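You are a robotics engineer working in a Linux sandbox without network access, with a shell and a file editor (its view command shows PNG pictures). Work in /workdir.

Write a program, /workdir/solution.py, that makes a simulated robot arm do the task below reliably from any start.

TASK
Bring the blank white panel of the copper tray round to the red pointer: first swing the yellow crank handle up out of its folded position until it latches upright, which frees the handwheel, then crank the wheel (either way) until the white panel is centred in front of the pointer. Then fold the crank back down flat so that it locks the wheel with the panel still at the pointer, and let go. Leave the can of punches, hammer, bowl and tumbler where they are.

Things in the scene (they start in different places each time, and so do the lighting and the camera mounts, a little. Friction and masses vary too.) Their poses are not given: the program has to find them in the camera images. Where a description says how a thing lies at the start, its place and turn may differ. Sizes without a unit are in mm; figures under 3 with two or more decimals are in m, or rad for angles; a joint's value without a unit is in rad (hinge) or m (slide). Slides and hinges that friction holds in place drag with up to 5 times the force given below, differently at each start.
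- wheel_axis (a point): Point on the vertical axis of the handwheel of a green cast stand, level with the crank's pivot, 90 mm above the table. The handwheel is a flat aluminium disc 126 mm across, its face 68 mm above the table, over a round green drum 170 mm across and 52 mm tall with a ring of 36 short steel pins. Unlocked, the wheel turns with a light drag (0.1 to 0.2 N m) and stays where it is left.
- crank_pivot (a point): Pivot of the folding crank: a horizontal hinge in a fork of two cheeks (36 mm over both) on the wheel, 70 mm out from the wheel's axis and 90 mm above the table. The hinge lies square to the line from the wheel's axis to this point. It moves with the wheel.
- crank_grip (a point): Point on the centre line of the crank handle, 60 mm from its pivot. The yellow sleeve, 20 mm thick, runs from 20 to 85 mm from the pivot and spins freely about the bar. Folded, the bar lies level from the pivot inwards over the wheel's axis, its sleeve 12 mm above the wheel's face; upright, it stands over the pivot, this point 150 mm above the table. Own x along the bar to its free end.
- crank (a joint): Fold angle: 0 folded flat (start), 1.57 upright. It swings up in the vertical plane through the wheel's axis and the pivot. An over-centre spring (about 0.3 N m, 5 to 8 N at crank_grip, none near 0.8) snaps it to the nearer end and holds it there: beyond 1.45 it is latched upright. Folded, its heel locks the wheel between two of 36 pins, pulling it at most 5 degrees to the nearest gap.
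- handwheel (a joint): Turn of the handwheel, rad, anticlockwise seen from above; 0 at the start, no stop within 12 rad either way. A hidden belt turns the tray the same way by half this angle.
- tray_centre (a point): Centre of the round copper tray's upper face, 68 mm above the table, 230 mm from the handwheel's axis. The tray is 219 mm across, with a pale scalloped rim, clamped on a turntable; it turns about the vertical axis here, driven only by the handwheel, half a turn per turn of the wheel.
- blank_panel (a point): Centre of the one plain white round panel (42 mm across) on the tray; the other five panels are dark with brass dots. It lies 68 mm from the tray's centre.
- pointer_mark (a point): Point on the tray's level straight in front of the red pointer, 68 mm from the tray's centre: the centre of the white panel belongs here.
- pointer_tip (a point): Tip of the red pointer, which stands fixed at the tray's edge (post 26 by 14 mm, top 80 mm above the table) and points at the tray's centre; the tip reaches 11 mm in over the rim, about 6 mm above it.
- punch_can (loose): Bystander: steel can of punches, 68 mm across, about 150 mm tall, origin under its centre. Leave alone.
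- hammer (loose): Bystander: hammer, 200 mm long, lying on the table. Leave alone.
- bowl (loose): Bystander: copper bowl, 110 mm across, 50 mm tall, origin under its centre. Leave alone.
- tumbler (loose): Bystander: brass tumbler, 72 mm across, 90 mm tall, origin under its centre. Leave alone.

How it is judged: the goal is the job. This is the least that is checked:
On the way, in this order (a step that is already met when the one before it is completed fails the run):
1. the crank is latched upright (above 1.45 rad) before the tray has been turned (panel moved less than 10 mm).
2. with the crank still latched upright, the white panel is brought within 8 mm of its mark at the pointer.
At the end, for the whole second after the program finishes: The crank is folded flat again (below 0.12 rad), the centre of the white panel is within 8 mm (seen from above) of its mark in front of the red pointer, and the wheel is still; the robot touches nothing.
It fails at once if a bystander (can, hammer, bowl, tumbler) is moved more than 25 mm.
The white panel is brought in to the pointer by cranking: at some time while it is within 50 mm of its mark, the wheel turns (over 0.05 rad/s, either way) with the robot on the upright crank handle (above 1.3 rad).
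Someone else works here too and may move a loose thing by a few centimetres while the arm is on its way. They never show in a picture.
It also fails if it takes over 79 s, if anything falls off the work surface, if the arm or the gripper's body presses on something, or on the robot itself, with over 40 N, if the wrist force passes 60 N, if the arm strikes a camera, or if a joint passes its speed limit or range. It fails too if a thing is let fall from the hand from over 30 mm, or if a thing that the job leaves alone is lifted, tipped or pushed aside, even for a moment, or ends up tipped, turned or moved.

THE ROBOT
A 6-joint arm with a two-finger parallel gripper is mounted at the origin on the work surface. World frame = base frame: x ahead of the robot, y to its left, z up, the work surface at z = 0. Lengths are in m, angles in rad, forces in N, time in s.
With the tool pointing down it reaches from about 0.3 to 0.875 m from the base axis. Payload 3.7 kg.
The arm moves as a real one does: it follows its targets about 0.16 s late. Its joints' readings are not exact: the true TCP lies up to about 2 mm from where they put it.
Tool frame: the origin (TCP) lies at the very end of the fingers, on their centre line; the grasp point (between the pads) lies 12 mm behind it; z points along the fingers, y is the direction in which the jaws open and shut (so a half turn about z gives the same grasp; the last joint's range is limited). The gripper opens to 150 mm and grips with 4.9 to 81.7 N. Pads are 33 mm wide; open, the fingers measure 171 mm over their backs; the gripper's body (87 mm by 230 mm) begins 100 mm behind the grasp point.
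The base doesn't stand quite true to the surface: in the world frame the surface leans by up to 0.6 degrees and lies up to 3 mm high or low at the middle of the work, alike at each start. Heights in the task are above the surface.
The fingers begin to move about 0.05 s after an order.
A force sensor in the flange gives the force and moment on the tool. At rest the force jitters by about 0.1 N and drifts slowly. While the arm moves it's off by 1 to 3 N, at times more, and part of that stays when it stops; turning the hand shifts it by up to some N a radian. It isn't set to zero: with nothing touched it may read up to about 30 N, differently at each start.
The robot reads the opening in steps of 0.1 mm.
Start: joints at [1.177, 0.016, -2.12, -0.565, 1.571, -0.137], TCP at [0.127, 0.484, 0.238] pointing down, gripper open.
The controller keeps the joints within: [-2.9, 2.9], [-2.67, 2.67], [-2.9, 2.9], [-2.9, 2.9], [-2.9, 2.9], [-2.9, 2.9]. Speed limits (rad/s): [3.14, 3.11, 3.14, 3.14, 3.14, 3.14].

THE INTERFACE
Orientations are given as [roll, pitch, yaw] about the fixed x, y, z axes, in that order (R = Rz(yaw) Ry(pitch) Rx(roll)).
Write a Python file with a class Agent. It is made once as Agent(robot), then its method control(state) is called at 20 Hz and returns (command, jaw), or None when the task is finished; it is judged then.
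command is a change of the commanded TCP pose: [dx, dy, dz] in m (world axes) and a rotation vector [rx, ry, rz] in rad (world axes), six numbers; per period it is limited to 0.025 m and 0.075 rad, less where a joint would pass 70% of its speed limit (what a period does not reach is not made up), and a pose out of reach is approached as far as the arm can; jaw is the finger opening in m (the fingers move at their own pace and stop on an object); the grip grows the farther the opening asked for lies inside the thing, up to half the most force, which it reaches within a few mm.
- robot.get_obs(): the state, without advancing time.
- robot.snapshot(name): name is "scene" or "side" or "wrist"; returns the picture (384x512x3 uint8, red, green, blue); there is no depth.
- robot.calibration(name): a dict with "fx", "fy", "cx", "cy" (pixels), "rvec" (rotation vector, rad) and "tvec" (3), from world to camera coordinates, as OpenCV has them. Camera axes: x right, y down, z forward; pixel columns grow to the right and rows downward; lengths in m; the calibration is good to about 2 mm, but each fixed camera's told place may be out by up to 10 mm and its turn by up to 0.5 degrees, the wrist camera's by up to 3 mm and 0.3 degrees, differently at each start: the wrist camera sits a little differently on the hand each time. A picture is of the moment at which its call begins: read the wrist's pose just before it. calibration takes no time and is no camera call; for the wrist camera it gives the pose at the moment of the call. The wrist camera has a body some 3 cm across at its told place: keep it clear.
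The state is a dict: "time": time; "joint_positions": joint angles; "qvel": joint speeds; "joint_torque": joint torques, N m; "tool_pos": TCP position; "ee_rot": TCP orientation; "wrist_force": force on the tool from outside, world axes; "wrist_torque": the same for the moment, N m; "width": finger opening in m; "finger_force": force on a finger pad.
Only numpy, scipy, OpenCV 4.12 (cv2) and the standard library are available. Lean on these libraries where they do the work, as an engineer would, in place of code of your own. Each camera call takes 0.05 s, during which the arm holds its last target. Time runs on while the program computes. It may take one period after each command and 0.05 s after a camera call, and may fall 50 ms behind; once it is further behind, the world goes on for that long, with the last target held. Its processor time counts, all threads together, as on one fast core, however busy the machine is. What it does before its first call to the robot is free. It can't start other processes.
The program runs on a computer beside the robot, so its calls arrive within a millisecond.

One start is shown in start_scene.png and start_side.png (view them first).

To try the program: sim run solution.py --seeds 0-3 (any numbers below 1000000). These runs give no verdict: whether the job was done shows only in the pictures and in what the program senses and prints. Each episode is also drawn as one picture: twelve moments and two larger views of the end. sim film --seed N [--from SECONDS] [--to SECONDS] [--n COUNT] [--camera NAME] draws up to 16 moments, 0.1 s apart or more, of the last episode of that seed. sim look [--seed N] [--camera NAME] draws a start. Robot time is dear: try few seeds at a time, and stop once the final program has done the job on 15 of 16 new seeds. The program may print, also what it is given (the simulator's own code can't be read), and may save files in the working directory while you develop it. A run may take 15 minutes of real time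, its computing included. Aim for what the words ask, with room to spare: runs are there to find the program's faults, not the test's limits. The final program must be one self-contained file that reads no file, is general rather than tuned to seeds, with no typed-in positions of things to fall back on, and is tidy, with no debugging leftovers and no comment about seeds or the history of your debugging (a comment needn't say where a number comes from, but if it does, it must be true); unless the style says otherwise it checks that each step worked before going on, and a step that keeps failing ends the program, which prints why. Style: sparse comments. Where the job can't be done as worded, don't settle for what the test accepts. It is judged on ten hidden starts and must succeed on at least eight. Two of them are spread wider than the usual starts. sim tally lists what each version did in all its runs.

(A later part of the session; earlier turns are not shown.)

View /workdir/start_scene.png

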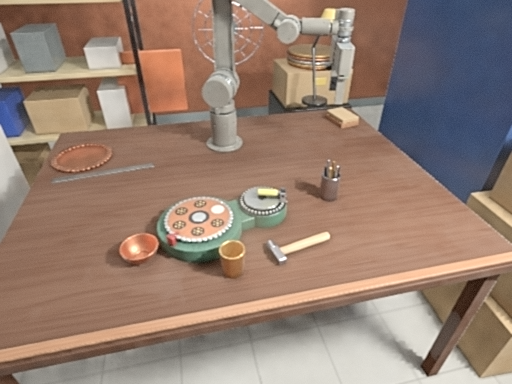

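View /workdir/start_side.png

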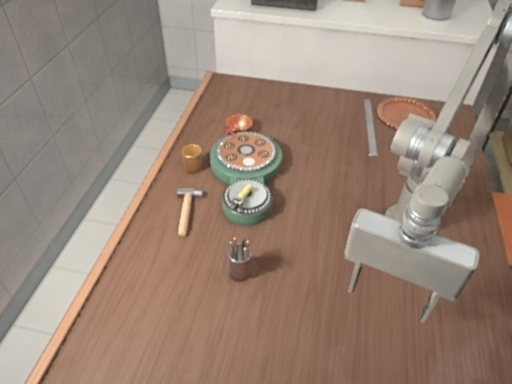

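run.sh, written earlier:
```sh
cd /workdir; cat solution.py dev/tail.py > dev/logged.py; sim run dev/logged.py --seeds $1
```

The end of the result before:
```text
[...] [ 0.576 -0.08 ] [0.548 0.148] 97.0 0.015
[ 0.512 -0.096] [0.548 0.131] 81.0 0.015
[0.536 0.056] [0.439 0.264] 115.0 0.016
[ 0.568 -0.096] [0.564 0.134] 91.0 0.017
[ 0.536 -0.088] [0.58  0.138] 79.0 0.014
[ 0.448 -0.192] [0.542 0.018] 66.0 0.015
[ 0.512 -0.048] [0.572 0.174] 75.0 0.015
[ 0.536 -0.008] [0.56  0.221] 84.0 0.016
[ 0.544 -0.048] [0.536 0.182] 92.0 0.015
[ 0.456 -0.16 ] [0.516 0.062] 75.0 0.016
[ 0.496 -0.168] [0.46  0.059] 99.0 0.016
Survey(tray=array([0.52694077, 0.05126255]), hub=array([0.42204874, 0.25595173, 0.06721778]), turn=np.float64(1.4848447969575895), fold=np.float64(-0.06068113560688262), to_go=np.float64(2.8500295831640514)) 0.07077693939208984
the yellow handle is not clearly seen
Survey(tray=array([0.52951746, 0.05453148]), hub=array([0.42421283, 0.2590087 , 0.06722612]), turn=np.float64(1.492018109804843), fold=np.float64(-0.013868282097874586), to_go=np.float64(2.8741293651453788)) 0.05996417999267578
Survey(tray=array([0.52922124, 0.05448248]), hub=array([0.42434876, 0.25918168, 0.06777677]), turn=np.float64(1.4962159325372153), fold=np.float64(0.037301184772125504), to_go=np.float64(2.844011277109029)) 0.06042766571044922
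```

```bash
cd /workdir; sh dev/run.sh 1; cat > dev/p.py <<'E'
import sys,pickle,numpy as np
np.set_printoptions(precision=1,suppress=True,linewidth=200)
log,shots=pickle.load(open(f'dev/d/r{sys.argv[1]}.pkl','rb'))
a,b,k=float(sys.argv[2]),float(sys.argv[3]),int(sys.argv[4])
for l in log[::k]:
    if a<=l[0]<=b: print('%.2f'%l[0],l[1],'ff %.1f w %.1f jaw %.1f'%(l[2],l[3]*1e3,l[4]*1e3),l[5]*1e3,(l[6]-l[5])*1e3)
E
```

```text
seed 1: ran (42.9 s)
  peaks (forces smoothed over 0.04 s; joint_speed as a share of its limit): {'wrist_N': 13.64, 'joint_speed': 0.38}
  printed:
    key 132838
      survey tray [0.5283 0.0542] hub [0.4234 0.2589 0.0676] turn 85.1 fold 0.020 togo 163.52 deg
      hub [0.4258 0.256  0.0676]
      follow t=9.8-13.1 [1.48 0.02] [1.48 1.57] Fmax 13.0 offset mm [ 0.7 -0.1  1.7]
      survey tray [0.5281 0.0541] hub [0.4233 0.2588 0.0677] turn 83.4 fold 1.590 togo 164.49 deg
      follow t=20.5-28.2 [1.46 1.57] [7.24 1.57] Fmax 13.5 offset mm [0.3 0.1 0.3]
      survey tray [0.5281 0.0541] hub [0.4233 0.2588 0.0677] turn 54.9 fold 1.596 togo -1.98 deg
      follow t=35.3-38.6 [0.96 1.57] [0.96 0.  ] Fmax 10.4 offset mm [-0.3 -0.4  0.3]
      survey tray [0.5281 0.0541] hub [0.4233 0.2588 0.0676] turn 54.7 fold 0.012 togo -2.16 deg
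    Done: crank folded, panel 2.6 mm from its mark.
seed 1 drawn, picture: /workdir/pics/film_37_1.png
1 run
```

```bash
cd /workdir; python3 dev/p.py 132838 7.8 14.2 2; echo; python3 dev/p.py 132838 19 29 5; echo;  python3 dev/p.py 132838 34 39.6 2; sim film --seed 1 --from 9.5 --to 14 --n 12
```

View /workdir/pics/film_37_1.png

```text
7.80 [-1.5 -0.5  1.9] ff 0.0 w 50.1 jaw 50.0 [426.7 266.   98. ] [-0.4 -0.1 15.7]
7.90 [-1.1 -0.3  0.6] ff 0.0 w 50.1 jaw 50.0 [426.7 266.   89.9] [-0.5 -0.1 13.1]
8.00 [-0.9  0.1  1.1] ff 0.0 w 50.1 jaw 50.0 [426.7 266.   83.8] [-0.6 -0.2  9.9]
8.10 [-1.4 -0.1  0.9] ff 0.0 w 50.1 jaw 50.0 [426.7 266.   80.1] [-0.7 -0.2  6.4]
8.20 [-0.5  0.7  0. ] ff 0.0 w 50.1 jaw 50.0 [426.7 266.   78.8] [-0.5 -0.2  2.9]
8.30 [-1.4 -0.1  0.9] ff 0.0 w 46.2 jaw 26.0 [426.7 266.   78.8] [-0.3 -0.1  0.7]
8.40 [-0.8 -0.4  0.8] ff 0.0 w 31.4 jaw 26.0 [426.7 266.   78.8] [-0.   0.1  0.3]
8.50 [-0.8 -0.3  0.8] ff 0.0 w 26.7 jaw 26.0 [426.7 266.   78.8] [0.2 0.2 0.4]
8.60 [-1.3 -0.   0.6] ff 0.0 w 26.1 jaw 26.0 [426.7 266.   78.8] [0.2 0.2 0.4]
8.70 [-0.  -0.2  0.1] ff 0.0 w 25.6 jaw 24.8 [426.7 266.   78.8] [0.1 0.2 0.2]
8.80 [-0.  -0.2 -0.1] ff 0.0 w 24.4 jaw 23.6 [426.7 266.   78.8] [0.  0.1 0.1]
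8.90 [ 0.1 -0.1  0.4] ff 0.0 w 23.4 jaw 22.4 [426.7 266.   78.8] [-0.   0.1 -0. ]
9.00 [ 0.1 -0.3  0.4] ff 0.0 w 22.1 jaw 21.2 [426.7 266.   78.8] [-0.   0.1 -0.1]
9.10 [-0.  -0.2  0.2] ff 0.0 w 20.9 jaw 20.0 [426.7 266.   78.8] [-0.   0.1 -0.1]
9.20 [-0.5 -0.4  1.6] ff 12.7 w 19.8 jaw 19.2 [426.7 266.   78.8] [-0.2  0.1 -0.2]
9.30 [-0.7 -0.7  1.9] ff 22.9 w 19.7 jaw 19.3 [426.7 266.   78.8] [-0.2  0.2 -0.2]
9.40 [-0.5 -0.8  1.5] ff 16.6 w 19.8 jaw 19.5 [426.7 266.   78.8] [-0.2  0.2 -0.2]
9.50 [-0.3 -0.5  1.5] ff 13.0 w 19.8 jaw 19.6 [426.7 266.   78.8] [-0.2  0.2 -0.2]
9.60 [-0.1 -0.7  1.6] ff 13.2 w 19.8 jaw 19.5 [426.7 266.   78.8] [-0.2  0.2 -0.2]
9.70 [-0.5 -0.7  1.6] ff 13.9 w 19.8 jaw 19.5 [426.7 266.   78.8] [-0.2  0.2 -0.2]
9.80 [-0.5 -0.7  1.7] ff 14.1 w 19.8 jaw 19.5 [426.7 266.   78.8] [-0.2  0.1 -0.2]
9.90 [-0.4 -0.8  1.7] ff 14.1 w 19.8 jaw 19.5 [426.7 266.   79.2] [-0.3  0.1 -0.5]
10.00 [-0.4 -0.7  1.5] ff 14.0 w 19.8 jaw 19.5 [426.7 266.   80.2] [-0.2  0.1 -1.6]
10.10 [ 3.1  1.8 -1.9] ff 13.3 w 19.8 jaw 19.5 [426.7 266.1  81.9] [-0.4 -0.  -3.1]
10.20 [ 7.   4.2 -8.8] ff 12.8 w 19.8 jaw 19.5 [426.8 266.4  84.1] [-0.7 -0.3 -4.4]
10.30 [  7.6   2.2 -10.3] ff 13.7 w 19.8 jaw 19.5 [427.  266.8  86.9] [-1.  -0.8 -5.5]
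10.40 [  6.9   1.8 -10.6] ff 14.3 w 19.8 jaw 19.5 [427.2 267.5  90.1] [-1.1 -1.4 -6.4]
10.50 [  6.6   0.9 -10.3] ff 14.2 w 19.8 jaw 19.5 [427.4 268.4  93.5] [-1.3 -2.1 -7.1]
10.60 [  6.4  -0.6 -10.7] ff 14.0 w 19.8 jaw 19.5 [427.6 269.6  97.2] [-1.5 -2.9 -7.7]
10.70 [ 4.1 -3.4 -9.6] ff 13.8 w 19.8 jaw 19.5 [427.9 271.  100.8] [-1.6 -3.6 -7.9]
10.80 [ 1.9 -5.4 -9. ] ff 13.8 w 19.8 jaw 19.5 [428.1 272.6 104.4] [-1.5 -4.  -7.6]
10.90 [ 2.1 -5.9 -8.1] ff 14.1 w 19.8 jaw 19.5 [428.2 274.5 107.9] [-1.4 -4.5 -7.3]
11.00 [ 1.5 -7.3 -7.9] ff 14.1 w 19.8 jaw 19.5 [428.4 276.6 111.3] [-1.4 -4.9 -7.1]
11.10 [ 0.6 -7.3 -7. ] ff 14.0 w 19.8 jaw 19.5 [428.6 279.  114.5] [-1.4 -5.4 -6.9]
11.20 [-0.1 -8.3 -5.1] ff 13.7 w 19.8 jaw 19.5 [428.8 281.5 117.5] [-1.4 -5.8 -6.6]
11.30 [-1.1 -8.7 -3.9] ff 13.6 w 19.8 jaw 19.5 [429.1 284.2 120.4] [-1.3 -6.1 -6.2]
11.40 [-1.1 -9.4 -2.3] ff 13.7 w 19.8 jaw 19.4 [429.3 287.1 123.1] [-1.2 -6.3 -5.7]
11.50 [-2.3 -9.6 -0.5] ff 13.8 w 19.8 jaw 19.4 [429.6 290.1 125.7] [-1.1 -6.5 -5.3]
11.60 [-3.5 -8.6  0.8] ff 13.8 w 19.8 jaw 19.4 [429.9 293.3 128. ] [-0.9 -6.6 -4.8]
11.70 [-3.9 -8.6  1.3] ff 13.8 w 19.8 jaw 19.4 [430.1 296.7 130.2] [-0.8 -6.7 -4.2]
11.80 [-3.7 -7.6  3.2] ff 13.8 w 19.8 jaw 19.4 [430.4 300.1 132.1] [-0.6 -6.6 -3.5]
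11.90 [-3.4 -6.5  5. ] ff 13.8 w 19.7 jaw 19.4 [430.7 303.7 133.8] [-0.4 -6.4 -2.8]
12.00 [-2.2 -6.4  4.3] ff 13.7 w 19.7 jaw 19.4 [431.  307.3 135.3] [-0.2 -6.1 -2.1]
12.10 [-1.4 -3.4  3. ] ff 13.8 w 19.7 jaw 19.4 [431.3 311.  136.5] [-0.1 -5.7 -1.3]
12.20 [ 0.6 -0.6 -0. ] ff 13.9 w 19.7 jaw 19.4 [431.6 314.4 137.3] [-0.1 -5.  -0.2]
12.30 [-1.5 -1.9  6.2] ff 13.9 w 19.7 jaw 19.4 [431.9 317.6 137.8] [ 0.1 -4.5  0.5]
12.40 [-1.6 -2.2  7.4] ff 14.0 w 19.7 jaw 19.4 [432.1 320.4 138.2] [ 0.4 -3.7  0.9]
12.50 [-1.6 -0.5  7.4] ff 14.0 w 19.7 jaw 19.4 [432.3 322.6 138.6] [ 0.5 -2.7  1.2]
12.60 [-0.7  0.3  6.3] ff 14.0 w 19.7 jaw 19.4 [432.4 324.3 138.8] [ 0.6 -1.7  1.4]
12.70 [-0.2  0.6  5.9] ff 14.0 w 19.7 jaw 19.4 [432.5 325.3 138.9] [ 0.7 -0.7  1.6]
12.80 [0.4 0.6 5.2] ff 14.0 w 19.7 jaw 19.4 [432.5 325.7 139. ] [0.8 0.3 1.6]
12.90 [1.  0.9 5.4] ff 14.0 w 19.7 jaw 19.4 [432.5 325.7 139.1] [0.9 1.  1.5]
13.00 [1.2 0.1 4.7] ff 14.0 w 19.7 jaw 19.4 [432.5 325.7 139.2] [0.9 1.2 1.4]
13.10 [1.6 0.4 5.1] ff 14.0 w 19.7 jaw 19.4 [432.5 325.7 139.3] [0.9 1.1 1.3]
13.20 [1.5 0.3 5.1] ff 14.0 w 19.7 jaw 19.8 [432.5 325.7 139.3] [0.8 1.2 1.3]
13.30 [2.4 0.4 1. ] ff 1.1 w 20.1 jaw 20.5 [432.5 325.7 139.3] [0.7 1.  1.1]
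13.40 [ 1.6 -0.4  1. ] ff 0.5 w 20.7 jaw 21.3 [432.5 325.7 139.3] [0.3 0.6 0.5]
13.50 [1.2 0.  0.9] ff 0.3 w 21.5 jaw 22.0 [432.5 325.7 139.3] [-0.   0.4 -0. ]
13.60 [ 0.8 -0.3  0. ] ff 0.0 w 25.8 jaw 50.0 [432.5 325.7 139.3] [-0.4  0.2 -0.4]
13.70 [ 0.7 -0.1 -0.3] ff 0.0 w 41.1 jaw 50.0 [432.5 325.7 139.3] [-0.5  0.1 -0.5]
13.80 [ 0.9  0.  -0.1] ff 0.0 w 48.9 jaw 50.0 [432.5 325.7 139.3] [-0.5  0.1 -0.5]
13.90 [ 0.8  0.1 -0.2] ff 0.0 w 49.9 jaw 50.0 [432.5 325.7 139.3] [-0.5  0.1 -0.5]
14.00 [ 1.1 -0.1  0.1] ff 0.0 w 49.9 jaw 50.0 [432.5 325.7 144.9] [-0.6 -0.  -6.2]
14.10 [ 0.4  0.2 -1.4] ff 0.0 w 50.1 jaw 50.0 [432.5 325.7 160. ] [ -2.1  -0.9 -20.4]
14.20 [ 1.3 -0.2 -0.3] ff 0.0 w 50.1 jaw 50.0 [432.5 325.7 179.7] [ -2.1  -0.9 -30.2]

19.00 [-0.3 -0.6 -0.2] ff 0.0 w 46.2 jaw 26.0 [433.9 325.5 137.6] [-0.2 -0.6  1.2]
19.25 [-0.3 -1.   0.7] ff 0.0 w 26.2 jaw 26.0 [433.9 325.5 137.6] [ 0.3 -0.1  0.9]
19.50 [0.  0.  0.3] ff 0.0 w 24.4 jaw 23.6 [433.9 325.5 137.6] [ 0.1 -0.2  0.5]
19.75 [ 0.  -0.2  0.1] ff 0.0 w 21.5 jaw 20.6 [433.9 325.5 137.6] [ 0.1 -0.2  0.3]
20.00 [-1.4  0.   2. ] ff 38.9 w 19.4 jaw 18.4 [433.9 325.5 137.6] [-0.2 -0.   0.3]
20.25 [-1.6  0.2  2.1] ff 28.2 w 19.5 jaw 18.9 [433.9 325.5 137.6] [-0.2 -0.1  0.2]
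20.50 [-1.7  1.1  1.9] ff 30.3 w 19.5 jaw 18.8 [433.9 325.5 137.6] [-0.1 -0.1  0.3]
20.75 [0.  1.1 3. ] ff 30.0 w 19.5 jaw 18.8 [431.2 325.8 137.6] [ 2.5 -0.4  0.2]
21.00 [3.  3.7 2.5] ff 30.0 w 19.5 jaw 18.8 [423.5 326.  137.7] [ 5.8 -0.3  0.2]
21.25 [2.5 3.2 1.8] ff 30.0 w 19.5 jaw 18.8 [411.7 324.7 137.7] [7.6 0.8 0.3]
21.50 [1.5 3.4 3.1] ff 30.0 w 19.5 jaw 18.8 [398.  320.3 137.7] [8.6 2.6 0.3]
21.75 [1.9 2.8 3.7] ff 30.0 w 19.5 jaw 18.8 [384.7 312.8 137.9] [8.2 4.6 0.3]
22.00 [3.3 0.5 2.6] ff 30.0 w 19.5 jaw 18.8 [373.3 302.4 138. ] [6.8 6.4 0.2]
22.25 [3.8 1.8 3.2] ff 30.0 w 19.5 jaw 18.8 [364.5 289.9 138.1] [5.2 7.7 0.2]
22.50 [1.7 2.2 3.2] ff 30.0 w 19.5 jaw 18.8 [358.6 275.7 138.2] [3.4 8.6 0.2]
22.75 [2.6 2.6 2.2] ff 30.0 w 19.5 jaw 18.8 [356.  260.6 138.2] [1.4 9.2 0.2]
23.00 [0.6 3.6 3. ] ff 30.0 w 19.5 jaw 18.8 [356.7 245.3 138.3] [-0.8  9.3  0.1]
23.25 [0.1 3.  2.3] ff 30.0 w 19.5 jaw 18.8 [360.7 230.5 138.3] [-2.8  8.9  0.1]
23.50 [-1.3  2.8  1.9] ff 30.0 w 19.5 jaw 18.8 [367.8 216.9 138.3] [-4.8  8.1  0. ]
23.75 [ 3.6  6.5 -7.6] ff 30.1 w 19.5 jaw 18.8 [377.8 205.3 138.3] [-7.   6.8  0.1]
24.00 [-1.1  4.4 -1.8] ff 30.0 w 19.5 jaw 18.8 [390.2 196.3 138. ] [-8.6  5.1  0.3]
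24.25 [-3.1 -0.7  1.6] ff 30.0 w 19.5 jaw 18.8 [404.2 189.9 138. ] [-8.9  3.   0.1]
24.50 [-2.  -1.9 -0.7] ff 30.0 w 19.5 jaw 18.8 [419.2 186.7 138. ] [-9.4  1.   0. ]
24.75 [-1.8 -2.1 -3.4] ff 30.0 w 19.5 jaw 18.8 [434.5 186.9 138. ] [-9.6 -1.1 -0. ]
25.00 [-0.9 -4.3 -4.4] ff 30.0 w 19.5 jaw 18.8 [449.4 190.3 137.9] [-9.3 -3.1  0. ]
25.25 [-1.5 -2.1 -5.2] ff 30.0 w 19.5 jaw 18.8 [463.3 196.9 137.7] [-8.4 -5.   0.1]
25.50 [-0.1 -3.8 -7.2] ff 30.0 w 19.5 jaw 18.8 [475.3 206.4 137.4] [-7.2 -6.6  0.4]
25.75 [ 1.3 -3.4 -6.3] ff 30.0 w 19.5 jaw 18.8 [485.  218.3 137.1] [-5.6 -7.8  0.6]
26.00 [ 0.5 -2.7 -3.2] ff 30.0 w 19.5 jaw 18.8 [491.9 232.  136.8] [-3.7 -8.7  0.8]
26.25 [ 1.1 -2.4 -2. ] ff 30.0 w 19.5 jaw 18.8 [495.6 246.9 136.8] [-1.7 -9.2  0.8]
26.50 [-0.4 -1.8 -0.4] ff 30.0 w 19.5 jaw 18.8 [496.  262.2 136.8] [ 0.3 -9.5  0.7]
26.75 [-1.8 -2.7  2.9] ff 30.0 w 19.5 jaw 18.8 [493.  277.3 136.8] [ 2.4 -9.3  0.7]
27.00 [-0.5 -2.3  4.2] ff 30.0 w 19.5 jaw 18.8 [486.9 291.1 136.9] [ 4.3 -8.6  0.5]
27.25 [-1.  -3.   5.4] ff 30.0 w 19.5 jaw 18.8 [479.  302.2 137.1] [ 5.3 -6.8  0.4]
27.50 [-2.3 -5.1  8.9] ff 30.0 w 19.5 jaw 18.8 [471.4 309.2 137.6] [ 5.4 -4.5 -0.1]
27.75 [ 1.3 -0.9  4. ] ff 30.0 w 19.5 jaw 18.8 [466.8 312.8 138. ] [ 3.2 -2.1 -0.3]
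28.00 [ 4.1  2.5 -1.4] ff 30.0 w 19.5 jaw 18.8 [466.  313.4 138. ] [ 0.2 -0.2 -0.3]
28.25 [ 5.   3.3 -3.7] ff 30.0 w 19.5 jaw 18.8 [466.2 313.5 138. ] [-0.3 -0.2 -0.2]
28.50 [ 1.2  0.7 -0.3] ff 0.1 w 20.4 jaw 21.1 [466.2 313.5 138. ] [-0.4 -0.4 -0.2]
28.75 [ 1.   0.5 -0.4] ff 0.0 w 32.9 jaw 50.0 [466.2 313.5 138. ] [-0.4 -0.3 -0. ]
29.00 [ 0.8  0.6 -0.4] ff 0.0 w 49.9 jaw 50.0 [466.2 313.5 138. ] [-0.4 -0.4 -0. ]

34.00 [ 0.4 -0.  -0.1] ff 0.0 w 26.7 jaw 26.0 [466.1 313.3 137.6] [ 0.2 -0.1  0.9]
34.10 [ 0.1  0.3 -0.4] ff 0.0 w 26.1 jaw 26.0 [466.1 313.3 137.6] [ 0.2 -0.1  0.8]
34.20 [-0.1 -0.2 -0. ] ff 0.0 w 25.6 jaw 24.8 [466.1 313.3 137.6] [ 0.1 -0.2  0.7]
34.30 [-0.1 -0.3  0.3] ff 0.0 w 24.4 jaw 23.6 [466.1 313.3 137.6] [ 0.1 -0.2  0.4]
34.40 [ 0.1 -0.3 -0.1] ff 0.0 w 23.4 jaw 22.4 [466.1 313.3 137.6] [ 0.  -0.2  0.4]
34.50 [ 0.4 -0.3  0.3] ff 0.0 w 22.1 jaw 21.2 [466.1 313.3 137.6] [ 0.  -0.2  0.3]
34.60 [ 0.2 -0.2  0.4] ff 0.0 w 20.9 jaw 20.0 [466.1 313.3 137.6] [-0.  -0.3  0.3]
34.70 [-0.8 -0.2  1.2] ff 8.2 w 19.8 jaw 18.8 [466.1 313.3 137.6] [-0.1 -0.2  0.3]
34.80 [-0.4 -0.5  1.1] ff 32.3 w 19.5 jaw 18.9 [466.1 313.3 137.6] [-0.1 -0.2  0.3]
34.90 [-0.6 -0.2  1.2] ff 19.7 w 19.7 jaw 19.4 [466.1 313.3 137.6] [-0.1 -0.2  0.3]
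35.00 [-0.6 -0.5  1.2] ff 11.8 w 19.7 jaw 19.5 [466.1 313.3 137.6] [-0.1 -0.2  0.3]
35.10 [-0.7 -0.2  1.2] ff 12.1 w 19.7 jaw 19.4 [466.1 313.3 137.6] [-0.1 -0.2  0.3]
35.20 [-0.5 -0.2  1.2] ff 13.9 w 19.7 jaw 19.4 [466.1 313.3 137.6] [-0.1 -0.2  0.3]
35.30 [-0.7 -0.   1.2] ff 14.4 w 19.7 jaw 19.4 [466.1 313.3 137.6] [-0.1 -0.2  0.3]
35.40 [-0.7 -0.2  1.1] ff 14.1 w 19.7 jaw 19.4 [465.9 313.  137.6] [0.1 0.1 0.3]
35.50 [-0.  -0.1  2.2] ff 14.0 w 19.7 jaw 19.4 [465.3 312.2 137.6] [0.7 0.9 0.3]
35.60 [2.2 1.3 3.5] ff 14.0 w 19.7 jaw 19.4 [464.3 310.8 137.6] [1.6 2.3 0.3]
35.70 [ 6.4  4.9 -0.4] ff 14.0 w 19.7 jaw 19.4 [463.  308.9 137.4] [2.3 3.6 0.5]
35.80 [ 6.4  6.3 -0.9] ff 14.0 w 19.7 jaw 19.4 [461.4 306.6 137.1] [2.8 4.6 0.8]
35.90 [ 6.2  6.3 -0.3] ff 14.0 w 19.7 jaw 19.4 [459.5 303.9 136.5] [3.3 5.2 1.3]
36.00 [5.8 5.8 0.4] ff 14.1 w 19.7 jaw 19.4 [457.5 301.  135.7] [3.7 5.8 1.8]
36.10 [5.4 6.  0.8] ff 14.1 w 19.7 jaw 19.4 [455.3 298.  134.7] [4.1 6.2 2.4]
36.20 [4.4 5.9 2.5] ff 14.1 w 19.7 jaw 19.4 [453.2 294.9 133.3] [4.3 6.5 3.1]
36.30 [3.8 5.4 4.5] ff 14.2 w 19.7 jaw 19.4 [451.  291.9 131.7] [4.4 6.5 3.8]
36.40 [3.2 3.7 6.9] ff 14.2 w 19.7 jaw 19.4 [449.  289.  129.8] [4.4 6.5 4.4]
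36.50 [1.9 3.2 8.1] ff 14.3 w 19.7 jaw 19.4 [447.  286.2 127.7] [4.4 6.3 4.8]
36.60 [0.4 1.5 9.7] ff 14.3 w 19.7 jaw 19.4 [445.1 283.4 125.5] [4.2 6.1 5.2]
36.70 [-0.1  0.2 10.4] ff 14.4 w 19.8 jaw 19.4 [443.3 280.8 123. ] [4.  5.7 5.3]
36.80 [2.3 2.  2.5] ff 14.3 w 19.8 jaw 19.4 [441.5 278.4 120.4] [3.5 5.2 5.5]
36.90 [2.  1.2 3. ] ff 14.5 w 19.8 jaw 19.4 [440.  276.1 117.4] [3.1 4.6 5.9]
37.00 [ 0.7 -0.4  4.4] ff 14.8 w 19.8 jaw 19.5 [438.5 274.  114.3] [2.5 3.6 5.6]
37.10 [ 0.5 -0.5  3. ] ff 14.0 w 19.8 jaw 19.5 [437.2 272.1 111.1] [2.  2.7 5.2]
37.20 [ 1.  -0.9  1.6] ff 13.7 w 19.8 jaw 19.5 [436.  270.4 107.6] [1.6 2.2 5.1]
37.30 [ 0.8 -1.3  1.5] ff 13.9 w 19.8 jaw 19.5 [434.9 268.9 104.1] [1.4 1.9 5.2]
37.40 [ 0.8 -0.5  1.5] ff 14.1 w 19.8 jaw 19.5 [433.9 267.5 100.4] [1.3 1.6 5.5]
37.50 [ 0.5 -1.1  1.2] ff 14.1 w 19.8 jaw 19.5 [433.2 266.4  96.7] [1.1 1.3 5.6]
37.60 [ 0.2 -1.3  0.6] ff 13.9 w 19.8 jaw 19.5 [432.5 265.5  92.9] [0.8 1.  5.6]
37.70 [-0.1 -1.7 -0. ] ff 13.8 w 19.8 jaw 19.5 [432.1 264.9  89.4] [0.5 0.6 5.4]
37.80 [-0.1 -1.7 -0.2] ff 13.9 w 19.8 jaw 19.5 [431.8 264.4  86.2] [0.3 0.3 5.1]
37.90 [-0.2 -1.7 -0.6] ff 13.9 w 19.8 jaw 19.5 [431.6 264.2  83.3] [0.1 0.  4.5]
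38.00 [-0.3 -2.1 -1.2] ff 14.0 w 19.8 jaw 19.5 [431.5 264.   81. ] [-0.  -0.2  3.9]
38.10 [-0.4 -2.4 -1.3] ff 14.0 w 19.8 jaw 19.5 [431.4 264.   79.3] [-0.1 -0.3  3. ]
38.20 [-0.4 -2.6 -0.6] ff 14.0 w 19.8 jaw 19.5 [431.4 264.   78.3] [-0.2 -0.4  2.1]
38.30 [-1.6 -3.5  1. ] ff 14.0 w 19.8 jaw 19.5 [431.4 264.   78. ] [-0.1 -0.4  1.2]
38.40 [-2.2 -4.3  1.8] ff 14.1 w 19.8 jaw 19.5 [431.4 263.9  78. ] [-0.1 -0.3  0.6]
38.50 [-2.6 -4.6  2.1] ff 14.0 w 19.8 jaw 19.5 [431.3 263.8  78. ] [-0.  -0.2  0.4]
38.60 [-2.5 -4.   1.9] ff 14.0 w 19.8 jaw 19.5 [431.3 263.8  78. ] [-0.  -0.1  0.4]
38.70 [-2.3 -3.6  1.7] ff 14.0 w 19.8 jaw 19.8 [431.3 263.8  78. ] [ 0.  -0.1  0.4]
38.80 [ 1.6 -0.9 -1.9] ff 1.7 w 20.1 jaw 20.5 [431.3 263.8  78. ] [-0.  -0.1  0.3]
38.90 [ 0.5 -0.5 -0.2] ff 0.0 w 20.7 jaw 21.3 [431.3 263.8  78. ] [0.1 0.1 0.4]
39.00 [ 1.  -0.3  0.4] ff 0.0 w 21.5 jaw 22.0 [431.3 263.8  78. ] [0.1 0.1 0.4]
39.10 [ 0.8 -0.4  0.6] ff 0.0 w 25.8 jaw 50.0 [431.3 263.8  78. ] [0.1 0.1 0.4]
39.20 [ 0.4 -0.5  0.1] ff 0.0 w 41.1 jaw 50.0 [431.3 263.8  78. ] [0.2 0.1 0.4]
39.30 [ 0.5 -0.4  0.4] ff 0.0 w 48.9 jaw 50.0 [431.3 263.8  78. ] [ 0.2 -0.   0.4]
39.40 [ 0.6 -0.3  0.2] ff 0.0 w 49.9 jaw 50.0 [431.3 263.8  78. ] [ 0.2 -0.   0.4]
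39.50 [ 0.3 -0.6 -0. ] ff 0.0 w 49.9 jaw 50.0 [431.3 263.8  83. ] [ 0.2 -0.1 -4.6]
39.60 [ 0.5 -0.3 -1.3] ff 0.0 w 50.1 jaw 50.0 [431.3 263.8  97.3] [ -1.1  -0.7 -17.8]
picture: /workdir/pics/part_0_1.png
```

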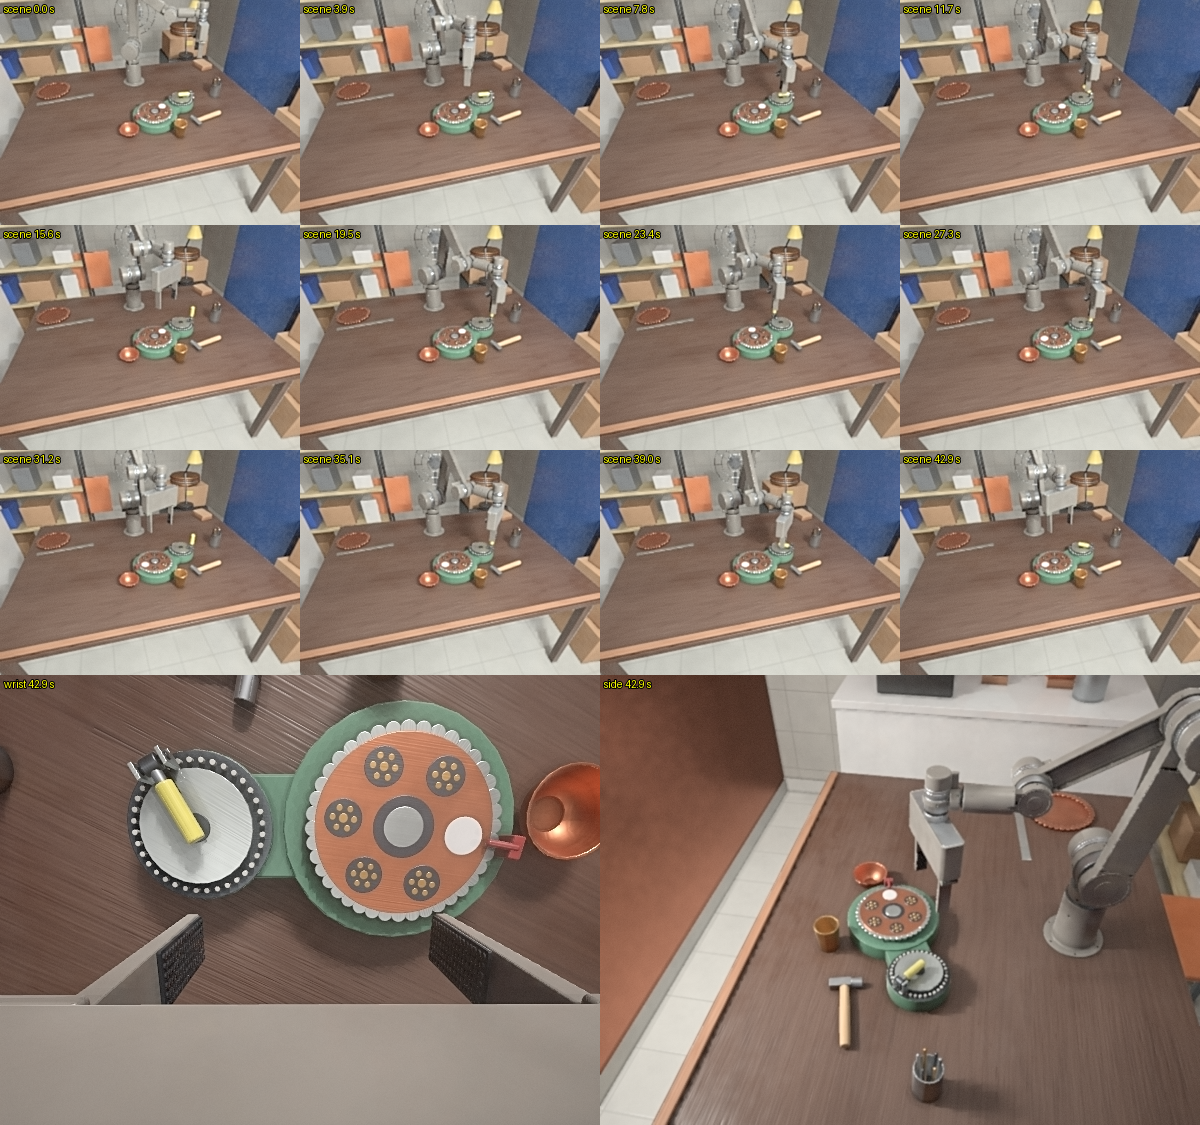

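```bash
cd /workdir; sim film --seed 1 --from 10 --to 13.6 --n 12 --camera wrist; sim film --seed 1 --from 35.5 --to 39.1 --n 12 --camera wrist
```

View /workdir/pics/part_1_1.png

View /workdir/pics/part_2_1.png

```text
picture: /workdir/pics/part_1_1.png
picture: /workdir/pics/part_2_1.png
```

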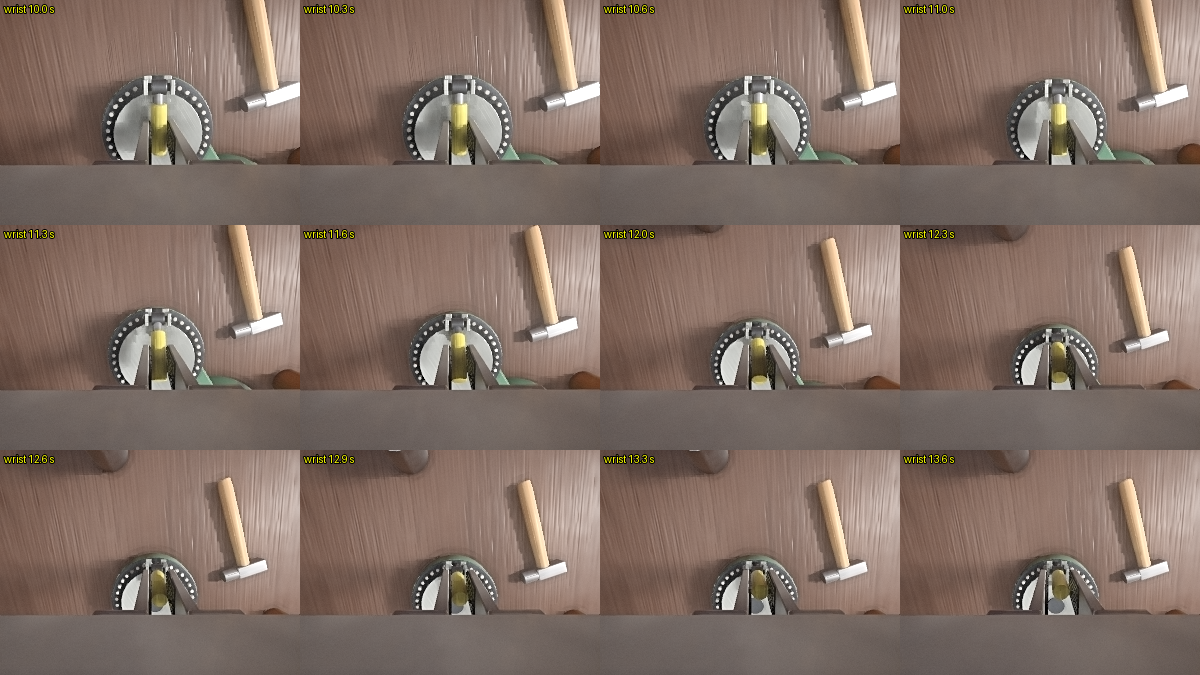

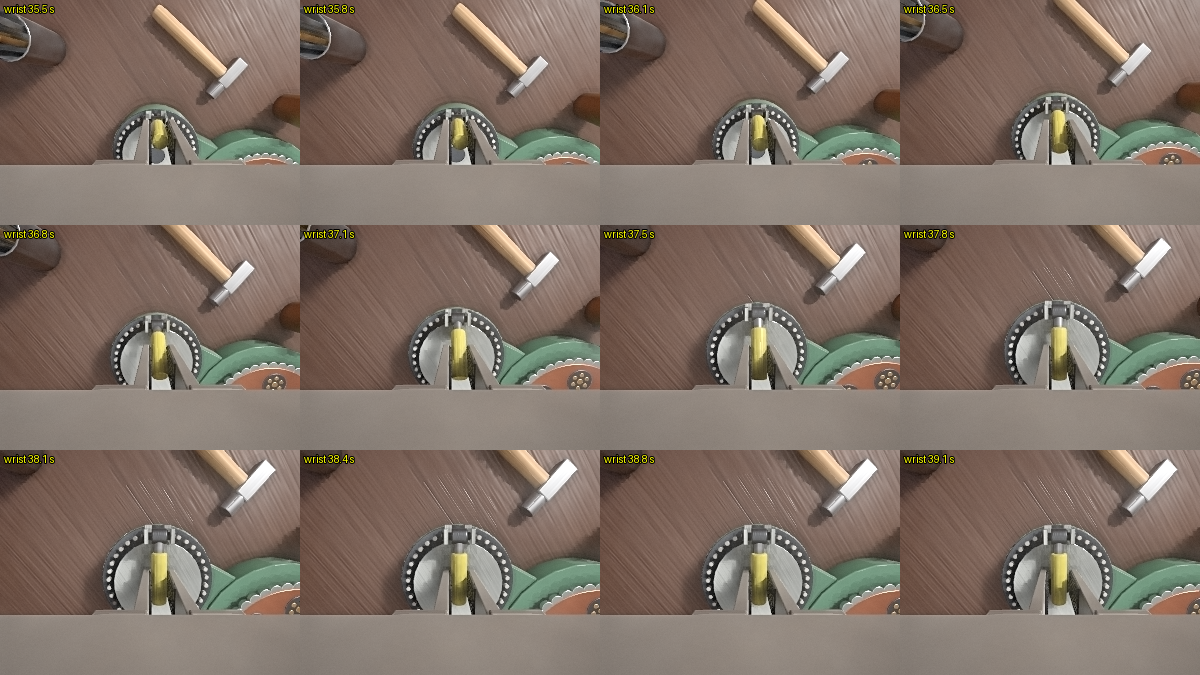

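```bash
cd /workdir; sh dev/run.sh 2-6
```

```text
seed 2: ran (20.35 s)
  peaks (forces smoothed over 0.04 s; joint_speed as a share of its limit): {'wrist_N': 19.57, 'joint_speed': 0.38}
  printed:
    key 154298
      survey tray [ 0.5624 -0.1081] hub [0.5535 0.1217 0.0664] turn 60.5 fold 0.123 togo 157.97 deg
      hub [0.5549 0.1216 0.0664]
      follow t=10.3-13.6 [1.06 0.12] [1.06 1.57] Fmax 19.9 offset mm [-0.8 -1.4  5.1]
      survey failed the yellow handle is not clearly seen
      survey failed the yellow handle is not clearly seen
      survey failed the yellow handle is not clearly seen
    Stopped: the yellow handle is not clearly seen.
seed 3: ran (20.15 s)
  peaks (forces smoothed over 0.04 s; joint_speed as a share of its limit): {'wrist_N': 23.44, 'joint_speed': 0.38}
  printed:
    key 118163
      survey tray [ 0.5271 -0.0872] hub [0.5577 0.1408 0.0684] turn 51.3 fold 0.132 togo 108.29 deg
      hub [0.557  0.1393 0.0684]
      follow t=10.1-13.4 [0.89 0.13] [0.89 1.57] Fmax 24.2 offset mm [-0.9 -1.9  6.7]
      survey failed the yellow handle is not clearly seen
      survey failed the yellow handle is not clearly seen
      survey failed the yellow handle is not clearly seen
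    Stopped: the yellow handle is not clearly seen.
seed 4: ran (20.0 s)
  peaks (forces smoothed over 0.04 s; joint_speed as a share of its limit): {'wrist_N': 19.93, 'joint_speed': 0.38}
  printed:
    key 111736
      survey tray [ 0.5445 -0.0153] hub [0.5634 0.2139 0.0645] turn 54.1 fold 0.137 togo 90.06 deg
      hub [0.5624 0.2126 0.0645]
      follow t=9.9-13.2 [0.94 0.14] [0.94 1.57] Fmax 20.4 offset mm [-0.1 -1.5  5. ]
      survey failed the yellow handle is not clearly seen
      survey failed the yellow handle is not clearly seen
      survey failed the yellow handle is not clearly seen
    Stopped: the yellow handle is not clearly seen.
seed 5: ran (35.6 s)
  peaks (forces smoothed over 0.04 s; joint_speed as a share of its limit): {'wrist_N': 12.95, 'joint_speed': 0.38}
  printed:
    key 116874
      survey tray [ 0.4597 -0.1631] hub [0.503  0.0628 0.0662] turn 47.5 fold 0.076 togo -172.27 deg
      hub [0.5    0.0633 0.0662]
      follow t=10.2-13.6 [0.83 0.08] [0.83 1.57] Fmax 14.1 offset mm [-0.5 -0.1  2.6]
      survey tray [ 0.4597 -0.1629] hub [0.503  0.063  0.0662] turn 47.0 fold 1.604 togo -169.47 deg
      follow t=21.0-28.9 [0.82 1.57] [-5.1   1.57] Fmax 7.6 offset mm [-0.  -0.1 -0.1]
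      survey failed the yellow handle is not clearly seen
      survey failed the yellow handle is not clearly seen
      survey failed the yellow handle is not clearly seen
    Stopped: the yellow handle is not clearly seen.
seed 6: ran (20.5 s)
  peaks (forces smoothed over 0.04 s; joint_speed as a share of its limit): {'wrist_N': 17.24, 'joint_speed': 0.38}
  printed:
    key 117338
      survey tray [ 0.489  -0.1703] hub [0.4569 0.0575 0.0694] turn 66.7 fold 0.079 togo 134.67 deg
      hub [0.457  0.0569 0.0694]
      follow t=10.4-13.8 [1.16 0.08] [1.16 1.57] Fmax 18.3 offset mm [ 0.  -1.5  4.5]
      survey failed the yellow handle is not clearly seen
      survey failed the yellow handle is not clearly seen
      survey failed the yellow handle is not clearly seen
    Stopped: the yellow handle is not clearly seen.
seed 2 drawn, picture: /workdir/pics/film_42_2.png
seed 3 drawn, picture: /workdir/pics/film_42_3.png
seed 4 drawn, picture: /workdir/pics/film_42_4.png
seed 5 drawn, picture: /workdir/pics/film_42_5.png
seed 6 drawn, picture: /workdir/pics/film_42_6.png
5 run
```

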